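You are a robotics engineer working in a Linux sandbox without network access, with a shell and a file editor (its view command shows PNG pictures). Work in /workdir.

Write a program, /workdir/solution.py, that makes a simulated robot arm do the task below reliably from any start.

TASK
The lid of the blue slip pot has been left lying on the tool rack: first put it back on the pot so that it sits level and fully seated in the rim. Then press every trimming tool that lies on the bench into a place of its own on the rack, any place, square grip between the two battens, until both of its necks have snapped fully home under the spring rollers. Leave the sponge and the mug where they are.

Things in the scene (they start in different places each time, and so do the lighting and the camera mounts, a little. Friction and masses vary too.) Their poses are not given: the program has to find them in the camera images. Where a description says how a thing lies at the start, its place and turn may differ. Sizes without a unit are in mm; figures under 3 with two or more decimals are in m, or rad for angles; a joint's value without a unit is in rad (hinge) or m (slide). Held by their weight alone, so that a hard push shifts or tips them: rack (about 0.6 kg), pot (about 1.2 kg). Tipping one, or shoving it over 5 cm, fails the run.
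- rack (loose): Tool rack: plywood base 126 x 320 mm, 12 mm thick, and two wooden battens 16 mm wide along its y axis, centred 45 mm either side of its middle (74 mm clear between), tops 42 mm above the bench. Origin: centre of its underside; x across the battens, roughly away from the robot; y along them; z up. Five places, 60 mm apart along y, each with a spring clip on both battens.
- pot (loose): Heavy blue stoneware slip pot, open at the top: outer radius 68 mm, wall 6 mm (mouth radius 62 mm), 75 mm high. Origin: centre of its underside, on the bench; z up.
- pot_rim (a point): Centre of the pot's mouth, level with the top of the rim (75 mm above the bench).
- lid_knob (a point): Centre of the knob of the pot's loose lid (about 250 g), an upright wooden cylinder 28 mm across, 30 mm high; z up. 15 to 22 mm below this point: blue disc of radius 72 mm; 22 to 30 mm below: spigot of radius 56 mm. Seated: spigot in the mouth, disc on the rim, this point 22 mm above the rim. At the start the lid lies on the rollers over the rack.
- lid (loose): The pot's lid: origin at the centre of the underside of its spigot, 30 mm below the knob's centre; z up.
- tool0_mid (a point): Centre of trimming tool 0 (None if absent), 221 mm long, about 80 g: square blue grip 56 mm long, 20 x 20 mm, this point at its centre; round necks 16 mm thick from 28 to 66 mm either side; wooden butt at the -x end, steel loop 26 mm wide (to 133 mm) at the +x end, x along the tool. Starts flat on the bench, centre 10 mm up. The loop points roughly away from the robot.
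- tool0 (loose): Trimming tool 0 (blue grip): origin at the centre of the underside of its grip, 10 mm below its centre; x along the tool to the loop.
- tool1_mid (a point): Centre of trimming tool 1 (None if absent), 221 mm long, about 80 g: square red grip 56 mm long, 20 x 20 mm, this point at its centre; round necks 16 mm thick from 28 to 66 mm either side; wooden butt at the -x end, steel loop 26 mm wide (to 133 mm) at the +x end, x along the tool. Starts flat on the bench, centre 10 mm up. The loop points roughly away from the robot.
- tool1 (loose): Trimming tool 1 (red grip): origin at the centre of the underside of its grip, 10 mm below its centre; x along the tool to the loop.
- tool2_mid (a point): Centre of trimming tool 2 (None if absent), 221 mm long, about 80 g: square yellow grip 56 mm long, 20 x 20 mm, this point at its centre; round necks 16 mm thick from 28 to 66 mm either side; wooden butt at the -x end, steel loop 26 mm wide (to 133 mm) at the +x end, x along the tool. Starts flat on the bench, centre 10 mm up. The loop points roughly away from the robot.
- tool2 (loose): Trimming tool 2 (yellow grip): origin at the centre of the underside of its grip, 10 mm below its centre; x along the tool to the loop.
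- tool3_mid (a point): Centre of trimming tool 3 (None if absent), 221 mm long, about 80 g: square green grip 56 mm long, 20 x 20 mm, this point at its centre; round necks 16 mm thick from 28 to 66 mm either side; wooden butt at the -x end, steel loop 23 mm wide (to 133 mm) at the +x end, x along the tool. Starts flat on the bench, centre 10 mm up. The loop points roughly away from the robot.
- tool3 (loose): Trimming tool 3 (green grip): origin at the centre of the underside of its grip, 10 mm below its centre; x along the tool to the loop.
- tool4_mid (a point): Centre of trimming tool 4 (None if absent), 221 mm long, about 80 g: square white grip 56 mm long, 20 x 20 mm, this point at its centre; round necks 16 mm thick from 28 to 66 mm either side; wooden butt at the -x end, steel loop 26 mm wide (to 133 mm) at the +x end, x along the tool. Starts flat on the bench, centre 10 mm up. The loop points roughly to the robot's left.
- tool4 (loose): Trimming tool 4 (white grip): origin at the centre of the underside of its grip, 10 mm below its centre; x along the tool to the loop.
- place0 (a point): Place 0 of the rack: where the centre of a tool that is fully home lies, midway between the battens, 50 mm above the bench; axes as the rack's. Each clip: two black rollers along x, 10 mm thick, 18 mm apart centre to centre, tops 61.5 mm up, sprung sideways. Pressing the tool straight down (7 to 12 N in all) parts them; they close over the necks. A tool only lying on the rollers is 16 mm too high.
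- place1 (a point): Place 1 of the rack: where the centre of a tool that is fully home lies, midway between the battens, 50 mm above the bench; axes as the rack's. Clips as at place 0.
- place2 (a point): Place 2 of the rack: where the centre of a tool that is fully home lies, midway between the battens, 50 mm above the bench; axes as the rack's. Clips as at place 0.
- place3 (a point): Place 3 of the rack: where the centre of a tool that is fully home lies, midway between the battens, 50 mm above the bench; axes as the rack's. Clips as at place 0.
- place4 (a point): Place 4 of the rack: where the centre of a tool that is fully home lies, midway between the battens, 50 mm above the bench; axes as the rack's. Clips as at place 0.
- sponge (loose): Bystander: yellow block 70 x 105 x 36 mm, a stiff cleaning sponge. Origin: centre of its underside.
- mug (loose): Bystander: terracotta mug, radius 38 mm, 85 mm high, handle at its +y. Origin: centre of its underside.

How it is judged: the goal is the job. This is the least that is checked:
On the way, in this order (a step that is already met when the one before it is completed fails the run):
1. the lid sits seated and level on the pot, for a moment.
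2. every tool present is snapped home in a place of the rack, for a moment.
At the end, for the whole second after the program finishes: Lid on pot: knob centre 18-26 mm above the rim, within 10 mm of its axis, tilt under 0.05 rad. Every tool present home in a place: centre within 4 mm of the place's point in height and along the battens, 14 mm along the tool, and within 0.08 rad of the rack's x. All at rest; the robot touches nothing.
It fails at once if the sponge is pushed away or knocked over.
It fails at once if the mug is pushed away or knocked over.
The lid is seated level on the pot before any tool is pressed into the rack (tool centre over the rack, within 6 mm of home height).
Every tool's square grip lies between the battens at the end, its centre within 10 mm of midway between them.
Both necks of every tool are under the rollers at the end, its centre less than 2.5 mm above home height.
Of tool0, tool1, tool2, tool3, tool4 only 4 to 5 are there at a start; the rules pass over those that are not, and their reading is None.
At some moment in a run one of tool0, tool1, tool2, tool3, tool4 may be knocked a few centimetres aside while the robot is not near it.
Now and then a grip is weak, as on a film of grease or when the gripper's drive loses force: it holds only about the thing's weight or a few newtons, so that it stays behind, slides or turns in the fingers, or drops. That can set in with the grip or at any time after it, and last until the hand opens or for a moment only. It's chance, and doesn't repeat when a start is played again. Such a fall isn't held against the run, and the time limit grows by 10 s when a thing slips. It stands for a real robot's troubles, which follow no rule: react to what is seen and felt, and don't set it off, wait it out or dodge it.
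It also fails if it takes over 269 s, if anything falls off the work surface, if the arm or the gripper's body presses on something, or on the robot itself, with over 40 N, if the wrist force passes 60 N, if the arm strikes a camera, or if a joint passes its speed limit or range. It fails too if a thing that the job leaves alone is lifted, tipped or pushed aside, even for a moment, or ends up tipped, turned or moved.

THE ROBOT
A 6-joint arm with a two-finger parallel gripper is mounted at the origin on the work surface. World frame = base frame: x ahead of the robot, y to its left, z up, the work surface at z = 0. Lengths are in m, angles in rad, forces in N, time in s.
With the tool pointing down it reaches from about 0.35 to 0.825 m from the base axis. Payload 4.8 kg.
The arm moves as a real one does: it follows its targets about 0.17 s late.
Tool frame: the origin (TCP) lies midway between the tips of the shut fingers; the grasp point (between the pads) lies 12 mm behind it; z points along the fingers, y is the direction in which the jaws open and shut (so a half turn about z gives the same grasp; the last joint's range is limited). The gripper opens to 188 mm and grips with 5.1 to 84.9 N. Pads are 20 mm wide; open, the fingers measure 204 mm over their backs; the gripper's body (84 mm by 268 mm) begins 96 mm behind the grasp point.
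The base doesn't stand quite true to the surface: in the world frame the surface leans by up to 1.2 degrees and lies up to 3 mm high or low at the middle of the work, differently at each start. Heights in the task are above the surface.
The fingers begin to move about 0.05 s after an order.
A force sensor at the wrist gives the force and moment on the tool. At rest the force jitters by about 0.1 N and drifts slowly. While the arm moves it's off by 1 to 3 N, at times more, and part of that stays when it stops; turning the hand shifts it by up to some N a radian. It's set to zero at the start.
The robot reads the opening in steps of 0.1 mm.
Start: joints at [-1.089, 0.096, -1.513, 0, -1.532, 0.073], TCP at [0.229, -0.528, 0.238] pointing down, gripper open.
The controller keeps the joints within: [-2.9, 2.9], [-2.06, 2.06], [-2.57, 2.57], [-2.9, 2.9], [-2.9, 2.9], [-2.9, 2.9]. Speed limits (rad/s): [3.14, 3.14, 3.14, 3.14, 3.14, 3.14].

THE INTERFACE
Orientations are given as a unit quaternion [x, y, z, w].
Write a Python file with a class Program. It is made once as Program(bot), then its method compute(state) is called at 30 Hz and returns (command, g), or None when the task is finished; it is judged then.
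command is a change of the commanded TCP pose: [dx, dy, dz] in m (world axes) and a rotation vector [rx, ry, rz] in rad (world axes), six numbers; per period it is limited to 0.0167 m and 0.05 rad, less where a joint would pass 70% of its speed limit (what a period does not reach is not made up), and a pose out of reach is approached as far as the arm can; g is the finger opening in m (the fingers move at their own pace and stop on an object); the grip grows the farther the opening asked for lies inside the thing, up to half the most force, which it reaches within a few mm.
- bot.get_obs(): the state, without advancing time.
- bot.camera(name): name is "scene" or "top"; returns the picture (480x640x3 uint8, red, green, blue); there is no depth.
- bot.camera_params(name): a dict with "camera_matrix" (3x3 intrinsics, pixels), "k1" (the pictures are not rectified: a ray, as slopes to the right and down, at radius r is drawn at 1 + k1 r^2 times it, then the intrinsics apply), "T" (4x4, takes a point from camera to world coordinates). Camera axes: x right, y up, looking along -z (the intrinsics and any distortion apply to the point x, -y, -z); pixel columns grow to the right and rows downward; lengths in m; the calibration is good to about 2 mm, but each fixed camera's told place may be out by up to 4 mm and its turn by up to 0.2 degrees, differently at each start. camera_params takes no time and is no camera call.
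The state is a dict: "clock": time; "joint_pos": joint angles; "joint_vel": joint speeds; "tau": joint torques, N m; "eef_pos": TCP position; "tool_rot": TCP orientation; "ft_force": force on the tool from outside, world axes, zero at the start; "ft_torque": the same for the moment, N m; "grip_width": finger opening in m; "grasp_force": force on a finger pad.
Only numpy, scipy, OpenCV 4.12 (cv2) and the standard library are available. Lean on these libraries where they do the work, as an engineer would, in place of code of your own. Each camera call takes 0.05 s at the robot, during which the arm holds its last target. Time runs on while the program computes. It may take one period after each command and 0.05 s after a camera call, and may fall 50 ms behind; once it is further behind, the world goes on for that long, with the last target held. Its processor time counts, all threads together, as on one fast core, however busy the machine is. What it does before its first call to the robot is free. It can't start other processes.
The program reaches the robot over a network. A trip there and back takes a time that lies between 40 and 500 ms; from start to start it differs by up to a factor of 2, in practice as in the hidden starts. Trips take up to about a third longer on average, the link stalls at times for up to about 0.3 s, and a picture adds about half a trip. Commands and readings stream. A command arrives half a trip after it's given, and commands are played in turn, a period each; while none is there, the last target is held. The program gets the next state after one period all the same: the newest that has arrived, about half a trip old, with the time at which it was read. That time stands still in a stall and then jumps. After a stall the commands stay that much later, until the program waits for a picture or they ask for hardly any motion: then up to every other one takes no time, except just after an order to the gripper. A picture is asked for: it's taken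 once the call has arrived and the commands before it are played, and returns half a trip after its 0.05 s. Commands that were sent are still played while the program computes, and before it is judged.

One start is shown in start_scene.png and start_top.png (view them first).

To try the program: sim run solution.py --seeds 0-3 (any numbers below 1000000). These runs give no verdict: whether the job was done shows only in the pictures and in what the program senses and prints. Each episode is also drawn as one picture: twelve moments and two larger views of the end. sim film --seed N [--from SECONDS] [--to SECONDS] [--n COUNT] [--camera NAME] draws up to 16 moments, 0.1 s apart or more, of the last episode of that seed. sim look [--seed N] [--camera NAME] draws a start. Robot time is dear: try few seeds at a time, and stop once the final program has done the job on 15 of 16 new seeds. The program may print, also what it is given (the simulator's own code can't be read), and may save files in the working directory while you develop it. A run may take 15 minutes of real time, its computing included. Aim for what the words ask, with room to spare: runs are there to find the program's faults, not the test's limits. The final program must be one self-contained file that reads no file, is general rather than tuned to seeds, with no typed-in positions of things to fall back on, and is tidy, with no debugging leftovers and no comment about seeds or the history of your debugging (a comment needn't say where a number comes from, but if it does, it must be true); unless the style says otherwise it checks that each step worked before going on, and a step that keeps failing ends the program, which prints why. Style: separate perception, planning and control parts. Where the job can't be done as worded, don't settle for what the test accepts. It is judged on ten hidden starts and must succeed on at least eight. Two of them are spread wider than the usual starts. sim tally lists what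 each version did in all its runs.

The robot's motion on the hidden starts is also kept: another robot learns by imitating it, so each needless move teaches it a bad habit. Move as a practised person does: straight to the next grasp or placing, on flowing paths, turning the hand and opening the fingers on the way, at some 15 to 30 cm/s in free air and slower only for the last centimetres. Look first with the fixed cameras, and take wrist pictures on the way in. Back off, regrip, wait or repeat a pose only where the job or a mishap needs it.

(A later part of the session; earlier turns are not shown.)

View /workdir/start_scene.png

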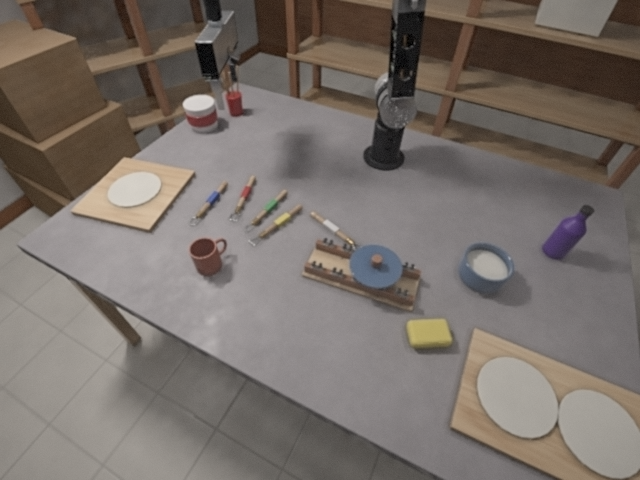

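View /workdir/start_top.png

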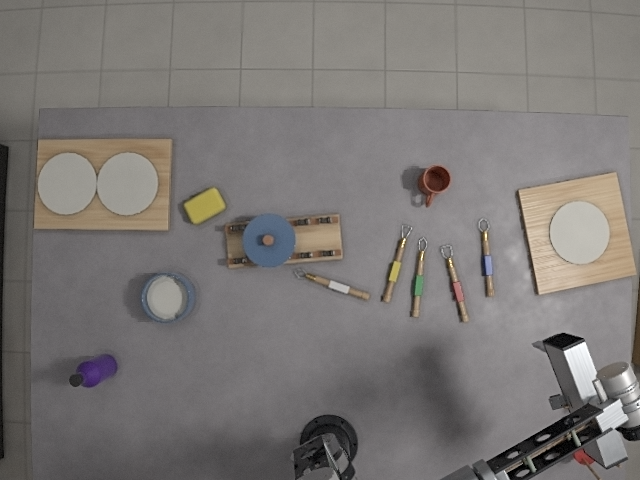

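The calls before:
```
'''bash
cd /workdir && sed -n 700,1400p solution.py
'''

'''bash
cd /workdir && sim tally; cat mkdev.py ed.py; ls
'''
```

```text
        return len(view.outline(body, self.neighbours(body))[0]) < 3 * Sighting.LEAST_SIZE

    def track(self, tool, view, least_score=CLEAR):
        """Follow a tool that lies on the bench in one view; False if it is not to be seen."""
        saved, before = self.filter.save(), tool.pose
        slide = spread(10, 10, 0, 0, 0, 0.1)
        self.filter.loosen(tool, slide)
        support = self.fit(tool, [view])
        stayed = np.all(np.abs(coordinates(between(before, tool.pose))) < spread(5, 2.5, FREE, FREE, FREE, 0.05))
        self.filter.restore(saved)
        score = view.score(tool.model, before[None])[0]
        if stayed and support > (0.68 if score < self.SEEN else self.SUPPORTED):
            return True
        yaws = heading(before) + np.radians(np.arange(-80, 81, 5))
        T, best = self.scan(tool.model, view, tool.model.rest_height, yaws, before, 0.14)
        if best > max(least_score, 1.25 * score):
            return self.refit(tool, [view], slide, start=T)
        if score > least_score and not stayed:
            self.refit(tool, [view], slide)
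        return score > least_score

    def track_rack(self, top):
        """Follow the rack, and with it the tools in its clips."""
        racked = [(tool, between(self.rack.pose, tool.pose)) for tool in self.tools if self.groove(tool) is not None]
        if not self.refit(self.rack, [top], spread(1.5, 1.5, 0, 0, 0, 0.01), reach=3):
            sigma = spread(12, 12, 0, 0, 0, 0.08)
            T, score = self.climb(RACK, [top], self.rack.pose, sigma)
            if score > self.SEEN:
                self.refit(self.rack, [top], sigma, start=T)
        for tool, in_rack in racked:
            tool.pose = self.rack.pose @ in_rack

    def inspect(self, body, views):
        """Measure a thing that was put in place, in two views; False if they do not show it."""
        sigma = spread(5, 5, 8, 0.1, 0.1, 0) if body is self.lid else spread(5, 2, 10, 0, 0.15, 0.02)
        return self.refit(body, views, sigma, reach=4, rounds=3) and any(self.shows(v, body) for v in views)

    def relocate(self, body, top, side):
        """Find a thing that fell, however it lies; False if it is not to be seen."""
        model, is_lid = body.model, body is self.lid
        yaws = (0.0,) if is_lid else np.radians(np.arange(0, 360, 5))
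        T, _, view = self.scan_either(model, top, side, model.rest_height + 25 * MM, yaws, body.pose, 0.4)
        ray = view.camera.pose[:3, 3] - T[:3, 3]
        lifts = pose(np.outer(np.arange(-27, 85, 3) * MM, ray / ray[2]))
        leans = np.arange(-6, 7) * 0.09
        leans = grid(leans[::2], leans[::2], 0) / MM if is_lid else grid(0, leans, 0) / MM
        poses = ((lifts @ T)[:, None] @ pose(rotvec=leans)).reshape(-1, 4, 4)
        best = poses[np.argmax(top.score(model, poses) + side.score(model, poses))]
        sigma = spread(4, 4, 4, 0.1, 0.1, 0) if is_lid else spread(4, 3, 3, 0, 0.06, 0.04)
        T, score = self.climb(model, [top, side], best, sigma)
        if not is_lid and top.forwardness(T) + 0.5 * side.forwardness(T) + 0.1 * T[:3, 0] @ body.pose[:3, 0] < 0:
            T = T @ HALF_TURN
        if score < self.SEEN * 0.8 or not self.refit(body, [top, side], 4 * sigma, start=T, reach=3, rounds=3):
            return False
        if self.lies_flat(body, within=4.5 * MM):
            self.filter.loosen(body, spread(0, 0, 2, 0.05, 0.05, 0))
            self.rest(body, model.rest_height)
        elif is_lid and tilt(body.pose) > 0.12:     # y level, so that the hand's long body is too
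            self.filter.spin(body, np.arctan(body.pose[2, 1] / body.pose[2, 0]))
        return True

    def clamp(self, body, hand):
        """The shut jaws have centred and squared the body; returns its pose in the hand."""
        x, _, z, _, pitch, yaw = coordinates(between(hand, body.pose))
        squared = pose((x, 0, z), (0, pitch, 0)) @ flat_pose(0, 0, 0, np.pi * round(yaw / np.pi))
        body.pose = hand @ squared
        self.filter.reset(body, spread(0, 0.3, 0, 0.004, 0, 0.004))
        return squared

    def check_held(self, body, side):
        """Whether the body still sits in the hand as it was taken. If so, seeing it there
        also ties the cameras to the arm."""
        saved, before = self.filter.save(), body.pose
        found = self.refit(body, [side], spread(0.7, 0, 3, 0, 0.1, 0), reach=4)
        change = coordinates(between(before, body.pose))
        self.filter.restore(saved)
        if not found or abs(change[2]) > 4 * MM or abs(change[4]) > 0.08:
            return False
        return self.refit(body, [side], spread(0.4, 0, 0.4, 0, 0, 0), reach=4)

    def find_held(self, body, top, side):
        """Measure a body that slid or turned between the pads; False if it is not to be seen."""
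        sigma = spread(3, 0, 5, 0, 0.25, 0)
        T, _ = self.climb(body.model, [top, side], body.pose, sigma)
        return self.refit(body, [side], sigma, start=T, rounds=3)


# ================================================================== planning

CLEARANCE = 20 * MM         # above obstacles on the way
TRAVEL_SPEED, LIFT_SPEED, TURN_SPEED = 0.27, 0.18, 1.2
WRIST_RANGE = 2.7

Grasp = namedtuple("Grasp", "hand opening margin")


def progress(duration, easing):
    """Share of a move done after each period: steady speed between eased ends."""
    steady, ends = max(1, round(duration / PERIOD)), max(3, round(easing / PERIOD))
    speeds = np.convolve(np.ones(steady), np.hanning(ends + 2)[1:-1])
    return np.cumsum(speeds) / speeds.sum()


def wrist_angle(T):
    """How far the hand is turned from the arm's plane."""
    return wrap(heading(T) - np.arctan2(T[1, 3], T[0, 3]))


def blend(start, goal, shares):
    """Poses on the straight line between two, turning the way that the wrist's range allows."""
    yaws = [np.arctan2(T[1, 3], T[0, 3]) + wrist_angle(T) for T in (start, goal)]
    leans = [Rotation.from_matrix((flat_pose(0, 0, 0, -yaw) @ T)[:3, :3]).as_rotvec()
             for yaw, T in zip(yaws, (start, goal))]
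    weights = np.c_[1 - shares, shares]
    x, y, z = (weights @ [start[:3, 3], goal[:3, 3]]).T
    return flat_pose(x, y, z, weights @ yaws) @ pose(rotvec=weights @ leans)


def duration(start, goal, speed):
    path = blend(start, goal, np.linspace(0, 1, 3))
    turn = 2 * Rotation.from_matrix(between(path[0], path[1])[:3, :3]).magnitude()
    return max(np.linalg.norm(goal[:3, 3] - start[:3, 3]) / speed, turn / TURN_SPEED)


def straight_path(start, goal, speed):
    return blend(start, goal, progress(max(duration(start, goal, speed), 0.15), 0.25))


class Planner:
    def __init__(self, scene):
        self.scene, self.rims = scene, {}

    def rim(self, thing):
        """Points along the top outlines of a thing's solids."""
        if self.rims.get(thing, (None,))[0] is not thing.pose:
            points = []
            for vertices, _, _ in thing.solids():
                hull = cv2.convexHull(vertices[:, :2].astype(np.float32))[:, 0]
                loop = np.vstack([hull, hull[:1]])
                run = np.r_[0, np.cumsum(np.linalg.norm(np.diff(loop, axis=0), axis=1))]
                stations = np.arange(0, run[-1], 3 * MM)
                points.append(np.c_[np.interp(stations, run, loop[:, 0]), np.interp(stations, run, loop[:, 1]),
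                                    np.full(len(stations), vertices[:, 2].max())])
            self.rims[thing] = thing.pose, np.vstack(points)
        return self.rims[thing][1]

    def obstacles(self, but=None):
        return np.vstack([self.rim(thing) for thing in self.scene.things if thing is not but])

    def floor(self, poses, load):
        """The least height of the hand at each pose that clears the bench and all on it."""
        points = grid((-11, 11), (-35, 0, 35), 0)
        if load is not None:
            body, in_hand = load
            underside = (np.vstack([ring(72, -30), ring(36, -30, 8)]) if body is self.scene.lid
                         else grid(np.linspace(-88, 133, 12), 0, -10))
            points = np.vstack([points, transform(in_hand, underside)])
        swept = transform(poses, points)
        obstacles = self.obstacles(but=load and load[0])
        neighbours = cKDTree(obstacles[:, :2]).query_ball_point(swept[..., :2].reshape(-1, 2), 30 * MM)
        bench = swept[..., 2] - transform(np.linalg.inv(self.scene.bench.pose), swept)[..., 2]
        tops = np.reshape([obstacles[near, 2].max(initial=-1.0) for near in neighbours], bench.shape)
        return poses[:, 2, 3] + np.max(np.maximum(tops, bench) + CLEARANCE - swept[..., 2], axis=1)

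    def arch(self, start, goal, load=None):
        """Hand poses for a move over the obstacles: rise, crossing and descent overlap as far
        as the obstacles allow."""
        z0, z1 = start[2, 3], goal[2, 3]
        stations = np.linspace(0, 1, 21)
        floor = self.floor(blend(start, goal, stations), load)
        top = max(floor.max(), z0, z1)
        crossing = progress(max(duration(start, raised(goal, z0 - z1), TRAVEL_SPEED), 0.2), 0.45)
        needed = np.interp(crossing, stations, floor) - CLEARANCE / 3
        length = np.linalg.norm(goal[:2, 3] - start[:2, 3]) + 0.13 * abs(wrap(heading(goal) - heading(start)))
        leaving = (crossing * length > 1.5 * MM) & (needed > z0)
        arriving = ((1 - crossing) * length > 1.5 * MM) & (needed > z1)
        ticks = np.arange(len(crossing))

        def at(shares, tick):
            return np.interp(tick, np.arange(len(shares)), shares, left=0.0)

        rise = progress((top - z0) / LIFT_SPEED, 0.3)
        delay = next(wait for wait in range(len(rise) + 3)
                     if np.all((z0 + (top - z0) * at(rise, ticks + wait - 2) >= needed)[leaving]))
        for onset in range(max(0, len(rise) - delay - 4), len(crossing) + len(rise)):
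            fall = progress(max((top - z1) / LIFT_SPEED, (len(crossing) - onset) * PERIOD - 0.35), 0.35)
            if np.all((top - (top - z1) * at(fall, ticks - onset) >= needed)[arriving]):
                break
        ticks = np.arange(max(len(rise), delay + len(crossing), (delay + onset + len(fall)) * (top > z1 + MM)))
        path = blend(start, goal, at(crossing, ticks - delay))
        path[:, 2, 3] = z0 + (top - z0) * at(rise, ticks) - (top - z1) * at(fall, ticks - delay - onset)
        path[-1] = goal
        return path

    def side_gaps(self, tool, points, along, tip):
        """Free room to the right and the left of the grip, for fingertips at a spot on it."""
        local = transform(np.linalg.inv(tool.pose), points)
        y = local[(np.abs(local[:, 0] - along) < 15 * MM) & (local[:, 2] > tip - MM), 1]
        return np.array([(-y[y <= 0]).min(initial=0.1), y[y > 0].min(initial=0.1)]) - GRIP_WIDTH / 2

    def grasp(self, body):
        """The grasp that leaves the fingers most room, the middle of the grip being preferred."""
        if body is self.scene.lid:
            return Grasp(body.pose @ pose((0, 0, -6 * MM)), KNOB_WIDTH + 32 * MM, 16 * MM)
        points, options = self.obstacles(but=body), []
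        for along, tip in grid((0, -7, 7, -14, 14), (-3, 1), 0)[:, :2]:
            room = np.clip((self.side_gaps(body, points, along, tip) - FINGER_THICKNESS) / 2, 0, 12 * MM)
            hand = body.pose @ pose((along, (room[1] - room[0]) / 2, tip))
            merit = min(room.min(), 8 * MM) - 0.1 * abs(along) - 0.5 * tip
            options.append((merit, Grasp(hand, GRIP_WIDTH + room.sum(), room.min())))
        best = max(options, key=lambda option: option[0])[1]
        if abs(wrist_angle(best.hand)) > WRIST_RANGE:
            return best._replace(hand=best.hand @ HALF_TURN)
        return best

    def way_out(self, tool):
        """The sideways shift that takes a hemmed-in tool away from its nearest neighbour."""
        right, left = self.side_gaps(tool, self.obstacles(but=tool), 0, -3 * MM)
        return tool.pose[:3, 1] * 25 * MM * (1 if left > right else -1)

    def next_thing(self, hand):
        """The lid first; then a tool that lies on something, or else the nearest with room."""
        scene = self.scene
        if not scene.lid_seated():
            return scene.lid

        def cost(tool):
            distance = np.linalg.norm(tool.pose[:2, 3] - hand[:2, 3])
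            return distance + 2 * scene.lies_flat(tool) - 150 * min(self.grasp(tool).margin, 6 * MM)

        return min((tool for tool in scene.tools if not scene.home(tool)), key=cost, default=None)

    def free_place(self, tool):
        """Places are filled towards the waiting tools, so that none is carried over another."""
        scene = self.scene
        others = [other for other in scene.tools if other is not tool]
        axes = np.vstack([transform(other.pose, grid(np.linspace(-88, 133, 23), 0, 0)) for other in others])
        free = [index for index in range(len(PLACES)) if not np.any(np.all(
            np.abs(transform(np.linalg.inv(scene.place(index)), axes)) < (0.14, 0.03, 0.03), axis=1))]
        if not free:
            raise GiveUp("no place of the rack is free")
        waiting = [other for other in others if scene.groove(other) is None]
        centre = np.mean([other.pose[:3, 3] for other in waiting or [tool]], axis=0)
        free.sort(key=lambda index: np.linalg.norm(scene.place(index)[:3, 3] - centre))
        return free[min(len(waiting), len(free) - 1)]

    def lookout(self, hand, spot):
        """A hand pose drawn in towards the base, where the arm hides nothing of the work and
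        least of all a given spot."""
        bearing, away = np.arctan2(hand[1, 3], hand[0, 3]), np.arctan2(spot[1], spot[0])
        if np.hypot(*spot[:2]) < 0.5:
            bearing = away - np.copysign(0.75, away)
        bearing = np.clip(bearing, -0.6, 0.6)
        return flat_pose(0.37 * np.cos(bearing), 0.37 * np.sin(bearing), 0.18)


# =================================================================== control

class Arm:
    """Streams poses of the hand (fingertips' frame, z up) to the robot. Moves are generators
    that yield one command a period."""
    FLIP = pose(rotvec=(np.pi, 0, 0))
    BUMP_FORCE = 25.0

    def __init__(self, state):
        self.read(state)
        self.command, self.opening = self.hand, state["grip_width"]
        self.velocity, self.held_width = np.zeros(6), None

    def read(self, state):
        self.clock, self.width, self.grip_force = state["clock"], state["grip_width"], state["grasp_force"]
        self.force = np.array(state["ft_force"])
        self.joint_speed = np.abs(state["joint_vel"]).max()
        self.hand = pose(state["eef_pos"], Rotation.from_quat(state["tool_rot"]).as_rotvec()) @ self.FLIP

    def step(self, target):
        shift = target[:3, 3] - self.command[:3, 3]
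        turn = Rotation.from_matrix(target[:3, :3] @ self.command[:3, :3].T).as_rotvec()
        shift = shift / max(1.0, np.linalg.norm(shift) / 0.016)
        turn = turn / max(1.0, np.linalg.norm(turn) / 0.048)
        self.velocity, self.command = np.r_[shift, turn], self.moved(shift, turn)
< truncated lines 282-367 >
...k * up) @ self.command)
            self.check_load()
        return None


# ====================================================================== task

class Task:
    ATTEMPTS = 6            # per thing
    HARD_STOP = 16.0        # N; more than the rollers can resist

    def __init__(self, bot):
        self.bot, self.arm = bot, Arm(bot.get_obs())
        self.scene = Scene(bot)
        self.planner = Planner(self.scene)
        self.load = None            # the held body and its pose in the hand
        self.taken_at = None        # where the hand took it
        self.unchecked = []         # put in place by feel, not yet seen there
        self.felt_home = Counter()  # how often each thing was felt to arrive in its place
        self.just_surveyed = False
        self.in_step = False        # whether the commanded pose has been matched to the arm's

    def run(self):
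        scene, attempts = self.scene, Counter()
        scene.discover(self.look("top"), self.look("scene"))
        while True:
            body = self.planner.next_thing(self.arm.command)
            if body is None:
                yield from self.survey(scene.rack.pose[:3, 3])
                if self.planner.next_thing(self.arm.command) is None:
                    if len(scene.tools) < 4:
                        raise GiveUp(f"only {len(scene.tools)} tools were found")
                    print(f"Done: the lid is on the pot and {len(scene.tools)} tools are in the rack.")
                    return
                continue
            attempts[body] += 1
            if attempts[body] > self.ATTEMPTS:
                raise GiveUp(f"the {body.name} is still not in place after {self.ATTEMPTS} attempts")
            try:
                yield from self.job(body)
            except Mishap as mishap:
                print(f"{self.arm.clock:.1f} s, {body.name}: {mishap}")
                yield from self.recover(body)

    def job(self, body):
        if body is self.scene.lid:
            yield from self.pick(body)
            yield from self.seat_lid()
        elif self.scene.groove(body) is not None:
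            yield from self.push_home(body)
        elif self.planner.grasp(body).margin < 2 * MM:
            yield from self.drag_clear(body)
        else:
            yield from self.pick(body)
            yield from self.press(body)

    # -------------------------------------------------------------- helpers

    def look(self, name):
        image = self.bot.camera(name)
        self.arm.read(self.bot.get_obs())
        self.carry_along()
        return View(self.scene.cameras[name], image, Body("hand", self.arm.hand, hand_model(self.arm.width)))

    def carry_along(self):
        if self.load:
            self.load[0].pose = self.arm.hand @ self.load[1]

    def hand_for(self, body_pose):
        return body_pose @ np.linalg.inv(self.load[1])

    def travel(self, goal, opening=None):
        yield from self.arm.follow(self.planner.arch(self.arm.command, goal, self.load), opening)

    def slide(self, goal, speed=0.08, bump=10.0):
        yield from self.arm.follow(straight_path(self.arm.command, goal, speed), bump=bump)

    def let_go(self):
        self.carry_along()
        self.arm.opening = self.arm.held_width + 18 * MM
        self.load = self.arm.held_width = None
        yield from self.arm.wait(1)

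    def wait_open(self):
        arm = self.arm
        if not (yield from arm.wait_until(lambda: arm.width > arm.opening - 8 * MM, 1.5)):
            raise Mishap("the fingers do not open")

    def release(self):
        """Open the fingers, and meanwhile see whether the waiting tools are where they were."""
        scene = self.scene
        yield from self.let_go()
        top = self.look("top")
        for tool in scene.tools:
            if scene.lies_flat(tool):
                scene.track(tool, top)
        yield from self.wait_open()

    def verify(self, body, views):
        """Check by eye a thing that was put in place by feel; False if it is not to be seen.
        Twice feeling it arrive counts for more than its height in the pictures."""
        scene = self.scene
        saved, was_placed = scene.filter.save(), scene.placed(body)
        seen = scene.inspect(body, views)
        trusted = self.felt_home[body] >= 2 and scene.over_its_place(body)
        if not seen or was_placed and (scene.placed(body) or trusted):
            scene.filter.restore(saved)
        return seen

    def review(self, top, side):
        """Follow the rack, and look over what was put in place since the last time."""
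        self.scene.track_rack(top)
        self.unchecked = [body for body in self.unchecked if not self.verify(body, [top, side])]

    def survey(self, spot, lost=None):
        """Move the arm out of the way and look everything over with both cameras."""
        scene = self.scene
        yield from self.travel(self.planner.lookout(self.arm.command, spot))
        yield from self.arm.arrive(10 * MM) if lost is None else self.arm.settle()
        top, side = self.look("top"), self.look("scene")
        scene.track_rack(top)
        if lost is scene.lid:
            scene.refit(scene.pot, [top, side], spread(3, 3, 0, 0, 0, 0), reach=4)
        if lost is not None and not scene.relocate(lost, top, side):
            raise GiveUp(f"the {lost.name} is not to be seen")
        for body in [scene.lid] + scene.tools:
            if body is not lost:
                seen = scene.track(body, top) if scene.lies_flat(body) else self.verify(body, [top, side])
                if not seen and not scene.relocate(body, top, side):
                    print(f"The {body.name} is hidden; it is taken to be where it was left.")
        scene.confirm(scene.new_tools(top, 0.75), [top, side])
        self.unchecked, self.just_surveyed = [], True

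    def recover(self, body):
        arm = self.arm
        yield from arm.brake()
        if arm.has_lost_load():
            self.carry_along()
            lay_at = self.taken_at @ self.load[1]
            self.load = arm.held_width = None
            if np.linalg.norm(lay_at[:2, 3] - body.pose[:2, 3]) < 40 * MM:
                body.pose = lay_at
                if body is not self.scene.lid and self.scene.lies_flat(body):
                    return      # it stayed behind, and the next approach looks at it anyway
        elif self.load:
            yield from self.put_back()
        yield from self.survey(body.pose[:3, 3], lost=body)

    def put_back(self):
        """Lay a badly held thing down where it was taken."""
        try:
            yield from self.travel(raised(self.taken_at, 50 * MM))
            yield from self.arm.arrive(2 * MM)
            yield from self.arm.feel_down(self.taken_at, 10.0, 0.0, 15 * MM)
            yield from self.arm.recoil(np.zeros(3))
        except Mishap as mishap:
            print(f"{self.arm.clock:.1f} s, putting it back: {mishap}")
        yield from self.let_go()
        yield from self.arm.wait(8)

    # ---------------------------------------------------------------- steps

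    def pick(self, body):
        arm, scene = self.arm, self.scene
        is_lid = body is scene.lid
        hover = pose((0, 0, (38 if is_lid else 34) * MM))
        grasp = self.planner.grasp(body)
        yield from self.travel(grasp.hand @ hover, grasp.opening)
        side = None if is_lid else self.look("scene")
        if not self.in_step or not is_lid and arm.miss() > 12 * MM:
            yield from arm.settle()
            self.in_step = True
        sure = is_lid or self.still_there(body, side)
        grasp = self.planner.grasp(body)
        if duration(arm.command, grasp.hand @ hover, 0.05) > 0.2:
            yield from self.travel(grasp.hand @ hover, grasp.opening)
        arm.opening = grasp.opening
        yield from self.lower_around(grasp, sure)
        width = KNOB_WIDTH if is_lid else GRIP_WIDTH
        arm.opening = width - 12 * MM
        yield from arm.wait(1)
        if not is_lid:
            self.review(self.look("top"), side)
        try:
            if not (is_lid or scene.lid_seated()):
                raise Mishap("it must wait, the lid is not seated after all")
            yield from self.grip_firmly(width)
        except Mishap:
            arm.opening = grasp.opening
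            yield from self.wait_open()
            raise
        arm.held_width, self.taken_at = width, arm.hand
        self.load = body, scene.clamp(body, arm.hand)

    def still_there(self, tool, side):
        """A last look under the hand. True if the tool lies flat just where it was thought to."""
        scene, before = self.scene, tool.pose
        surveyed, self.just_surveyed = self.just_surveyed, False
        for other in scene.neighbours(tool):
            if other in scene.tools and scene.lies_flat(other) and not scene.shows(side, other):
                scene.track(other, side, scene.SEEN)
        if scene.lies_flat(tool) and scene.track(tool, side, scene.GLIMPSED):
            return np.linalg.norm(tool.pose[:3, 3] - before[:3, 3]) < 5 * MM
        if not (surveyed or scene.hidden(side, tool)):
            raise Mishap("it is not where it was")
        return False

    def lower_around(self, grasp, sure):
        """Lower the open fingers on either side of a thing; by feel if it may be in their way."""
        arm = self.arm
        if sure and grasp.margin > 7 * MM:
            yield from self.slide(grasp.hand)
        else:
            rest_force = arm.force
            yield from self.slide(grasp.hand @ pose((0, 0, 22 * MM)))
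            if (yield from arm.feel_down(grasp.hand, 7.0, -3 * MM, rest_force=rest_force)) is not None:
                yield from arm.recoil(np.array([0, 0, 3 * MM]))
                raise Mishap("a finger landed on something")
        yield from arm.arrive(5 * MM)

    def grip_firmly(self, width):
        """Check the closing fingers, and take hold afresh if they press only weakly."""
        arm, squeeze = self.arm, self.arm.opening
        for _ in range(3):
            yield from arm.wait_until(lambda: arm.width < width + 2 * MM, 1.2)
            yield from arm.wait_until(lambda: arm.grip_force > 15.0 or arm.width < width - 5 * MM, 0.3)
            if abs(arm.width - width) > 5 * MM:
                raise Mishap("the fingers did not close on it")
            if arm.grip_force > 15.0:
                return
            print(f"{arm.clock:.1f} s: the grip is weak, taking hold again")
            arm.opening = width + 12 * MM
            yield from self.wait_open()
            arm.opening = squeeze
        raise Mishap("no firm grip")

    def seat_lid(self):
        arm, scene, lid = self.arm, self.scene, self.scene.lid
        yield from self.travel(raised(self.hand_for(scene.seat()), 26 * MM))
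        yield from arm.arrive(2.5 * MM)
        side = self.look("scene")
        arm.check_load()
        if not scene.check_held(lid, side):
            found = scene.find_held(lid, self.look("top"), side)
            if not found or tilt(between(arm.hand, lid.pose)) > 0.5:
                raise Mishap("it turned in the fingers")
        self.load = lid, between(arm.hand, lid.pose)
        rest_force, goal = arm.force, self.hand_for(scene.seat())
        yield from self.slide(raised(goal, SPIGOT_DEPTH + 3 * MM), 0.06)
        height = yield from arm.feel_down(goal, 3.5, 8 * MM, rest_force=rest_force)
        if height is None:
            raise Mishap("the pot was not felt")
        yield from arm.recoil(np.zeros(3))
        yield from self.release()
        if height > SPIGOT_DEPTH / 2:
            raise Mishap("it met the pot too soon")
        lid.pose = scene.seat()
        self.felt_home[lid] += 1
        self.unchecked.append(lid)

    def press(self, tool):
        arm, scene = self.arm, self.scene
        place = scene.place(self.planner.free_place(tool))
        if abs(wrist_angle(self.hand_for(place))) > WRIST_RANGE:
            place = place @ HALF_TURN
        goal = self.hand_for(place)
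        yield from self.travel(raised(goal, ON_ROLLERS + 4 * MM))
        height = yield from arm.feel_down(goal, self.HARD_STOP, 7 * MM, soft_above=2 * MM)
        yield from arm.ease_off()
        yield from self.release()
        if height is None:
            print(f"{arm.clock:.1f} s, {tool.name}: the fingers slid down it while pressing")
            self.left_in(tool, place, ON_ROLLERS)
        elif height > 5 * MM:
            raise Mishap("it stopped short of home")
        else:
            self.left_in(tool, place, 0.0)

    def left_in(self, tool, place, height):
        along = np.clip(between(place, tool.pose)[0, 3], -9 * MM, 9 * MM)
        tool.pose = place @ pose((along, 0, height))
        self.felt_home[tool] += height == 0
        if tool not in self.unchecked:
            self.unchecked.append(tool)

    def touch_top(self, tool, top, stop, overshoot, soft_above=FREE):
        """Bring the shut fingertips down on the middle of a tool's grip."""
        arm = self.arm
        if abs(wrist_angle(top)) > np.pi / 2:
            top = top @ HALF_TURN
        standoff = tool.pose[2, 3] + GRIP_WIDTH / 2 - top[2, 3]
        yield from self.travel(raised(top, standoff + 18 * MM))
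        yield from arm.arrive(6 * MM)
        arm.opening = 2 * MM
        yield from arm.wait_until(lambda: arm.width < 12 * MM, 1.5)
        rest_force = arm.force
        yield from self.slide(raised(top, standoff + 4 * MM), 0.06)
        height = yield from arm.feel_down(top, stop, overshoot, soft_above, rest_force)
        yield from arm.recoil(np.zeros(3))
        return height

    def push_home(self, tool):
        """Finish a tool that lies on the rollers with a push of the fingertips."""
        place = self.scene.place(self.scene.groove(tool))
        if tool.pose[:3, 0] @ place[:3, 0] < 0:
            place = place @ HALF_TURN
        height = yield from self.touch_top(tool, place @ pose((0, 0, GRIP_WIDTH / 2)), self.HARD_STOP, 8 * MM, 5 * MM)
        if height is None or height > 6 * MM:
            raise Mishap("it does not go home when pushed")
        self.left_in(tool, place, 0.0)

    def drag_clear(self, tool):
        """Draw a tool that leaves no room for a finger away from its neighbour."""
        shift = self.planner.way_out(tool)
        top = tool.pose @ pose((0, 0, GRIP_WIDTH / 2))
        if (yield from self.touch_top(tool, top, 4.0, 8 * MM)) is not None:
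            yield from self.slide(pose(shift) @ self.arm.command, 0.04, bump=20.0)
        yield from self.survey(tool.pose[:3, 3], lost=tool)


class Program:
    def __init__(self, bot):
        self.task = Task(bot)
        self.steps = self.task.run()

    def compute(self, state):
        self.task.arm.read(state)
        try:
            if state["clock"] > TIME_LIMIT:
                raise GiveUp("time is up")
            return next(self.steps, None)
        except (GiveUp, Mishap) as reason:
            print(f"Stopped: {reason}.")
            return None
```

```text
version 1, grab.py: 2 runs, on seeds 0-1; peak wrist force 2 N, highest fall 0 mm, largest shift of a thing to be left alone 0 mm
version 2, grab.py: 10 runs, on seeds 2-11; peak wrist force 2 N, highest fall 0 mm, largest shift of a thing to be left alone 0 mm
version 3, probe.py: 1 runs, on seeds 7; peak wrist force 30 N, highest fall 0 mm, largest shift of a thing to be left alone 0 mm
version 4, dev.py: 1 runs, on seeds 5; peak wrist force 0 N, highest fall 0 mm, largest shift of a thing to be left alone 0 mm
version 5, dev.py: 1 runs, on seeds 5; peak wrist force 26 N, highest fall 0 mm, largest shift of a thing to be left alone 0 mm
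version 6, dev.py: 1 runs, on seeds 5; peak wrist force 24 N, highest fall 0 mm, largest shift of a thing to be left alone 0 mm
version 7, dev.py: 4 runs, on seeds 0-3; peak wrist force 25 N, highest fall 0 mm, largest shift of a thing to be left alone 0 mm
version 8, dev.py: 4 runs, on seeds 0-3; peak wrist force 26 N, highest fall 38 mm, largest shift of a thing to be left alone 0 mm
version 9, dev.py: 4 runs, on seeds 12-15; peak wrist force 24 N, highest fall 47 mm, largest shift of a thing to be left alone 0 mm
version 10, dev.py: 4 runs, on seeds 0-3; peak wrist force 29 N, highest fall 23 mm, largest shift of a thing to be left alone 0 mm
The program as it stands hasn't run.
# builds dev.py = solution.py + logging (+ optional fault injection file)
import sys
s=open('solution.py').read()+'''

import pickle,time,os,inspect
_LOG={'ticks':[],'pics':[],'ev':[]}
def _w(cls,name):
    f=getattr(cls,name)
    def g(self,*a,**k):
        t=time.process_time(); b=a[0] if a and isinstance(a[0],Body) else None; T=b.pose if b else None
        r=f(self,*a,**k)
        ch=np.round(coordinates(between(T,b.pose))*1e3,1) if b else ''
        _LOG['ev'].append('%.2f %s %s %s -> %s %s (%d ms)'%(_P.task.arm.clock,name,b.name if b else '',[v.camera.name for x in a for v in (x if isinstance(x,list) else [x]) if isinstance(v,View)],np.round(r,2) if isinstance(r,float) else (r if isinstance(r,(bool,np.bool_)) else ''),ch,1e3*(time.process_time()-t)))
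        return r
    setattr(cls,name,g)
for n in('fit','track','track_rack','inspect','relocate','check_held','find_held','discover'): _w(Scene,n)
for n in('arch','next_thing'): _w(Planner,n)
_look=Task.look
def look(self,name):
    cam=self.bot.camera; box=[]
    class Bot:
        def camera(s,n): box.append(cam(n)); return box[0]
        get_obs=staticmethod(self.bot.get_obs)
    b=self.bot; self.bot=Bot(); v=_look(self,name); self.bot=b
    _LOG['pics'].append(dict(t=self.arm.clock,name=name,im=box[0],hand=self.arm.hand,width=self.arm.width,names=[x.name for x in self.scene.filter.bodies],saved=self.scene.filter.save(),things=[x.name for x in self.scene.things]))
    return v
Task.look=look
_fd=Arm.feel_down
def fd(self,goal,*a,**k):
    r=yield from _fd(self,goal,*a,**k); _LOG['ev'].append('%.2f feel -> %s F %s off %s'%(self.clock,None if r is None else round(r*1e3,1),np.round(self.force,1),np.round(coordinates(between(goal,self.hand))*1e3,1))); return r
Arm.feel_down=fd
_Prog=Program
class Program(_Prog):
    def __init__(self,bot):
        global _P; _P=self
        np.set_printoptions(suppress=True,linewidth=200)
        _LOG['params']={n:bot.camera_params(n) for n in('top','scene')}
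        super().__init__(bot)
    def compute(self,st):
        try: r=super().compute(st)
        except Exception:
            import traceback; print(traceback.format_exc()); r=None
        g=self.steps; names=[]
        while g is not None: names.append(g.__name__); g=g.gi_yieldfrom
        a=self.task.arm
        _LOG['ticks'].append((st,a.command,a.opening,'/'.join(names[2:-1])))
        if r is None:
            k='%05d'%int(abs(_LOG['params']['top']['T'][0,3]*1e7)%1e5); print('log',k)
            _LOG['final']=self.task.scene.filter.save()
            pickle.dump(_LOG,open('logs/%s.pkl'%k,'wb'))
        return r
'''
if len(sys.argv)>1: s+=open(sys.argv[1]).read()
open('dev.py','w').write(s)
def edit(*pairs,f='solution.py'):
    s=open(f).read()
    for a,b in pairs:
        if isinstance(a,tuple):
            i=s.index(a[0]); j=s.index(a[1],i); s=s[:i]+b+s[j:]
        else:
            assert s.count(a)==1,(s.count(a),a); s=s.replace(a,b)
    open(f,'w').write(s)
c1.py
data
dev.py
ed.py
grab.py
inj.py
inj2.py
ld.py
logs
mkdev.py
out.txt
ov.py
perc.py
pics
pl.py
probe.py
show.py
solution.py
start_scene.png
start_top.png
t1.py
t10.py
t2.py
t3.py
t4.py
t5.py
t6.py
t7.py
t8.py
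t9.py
```

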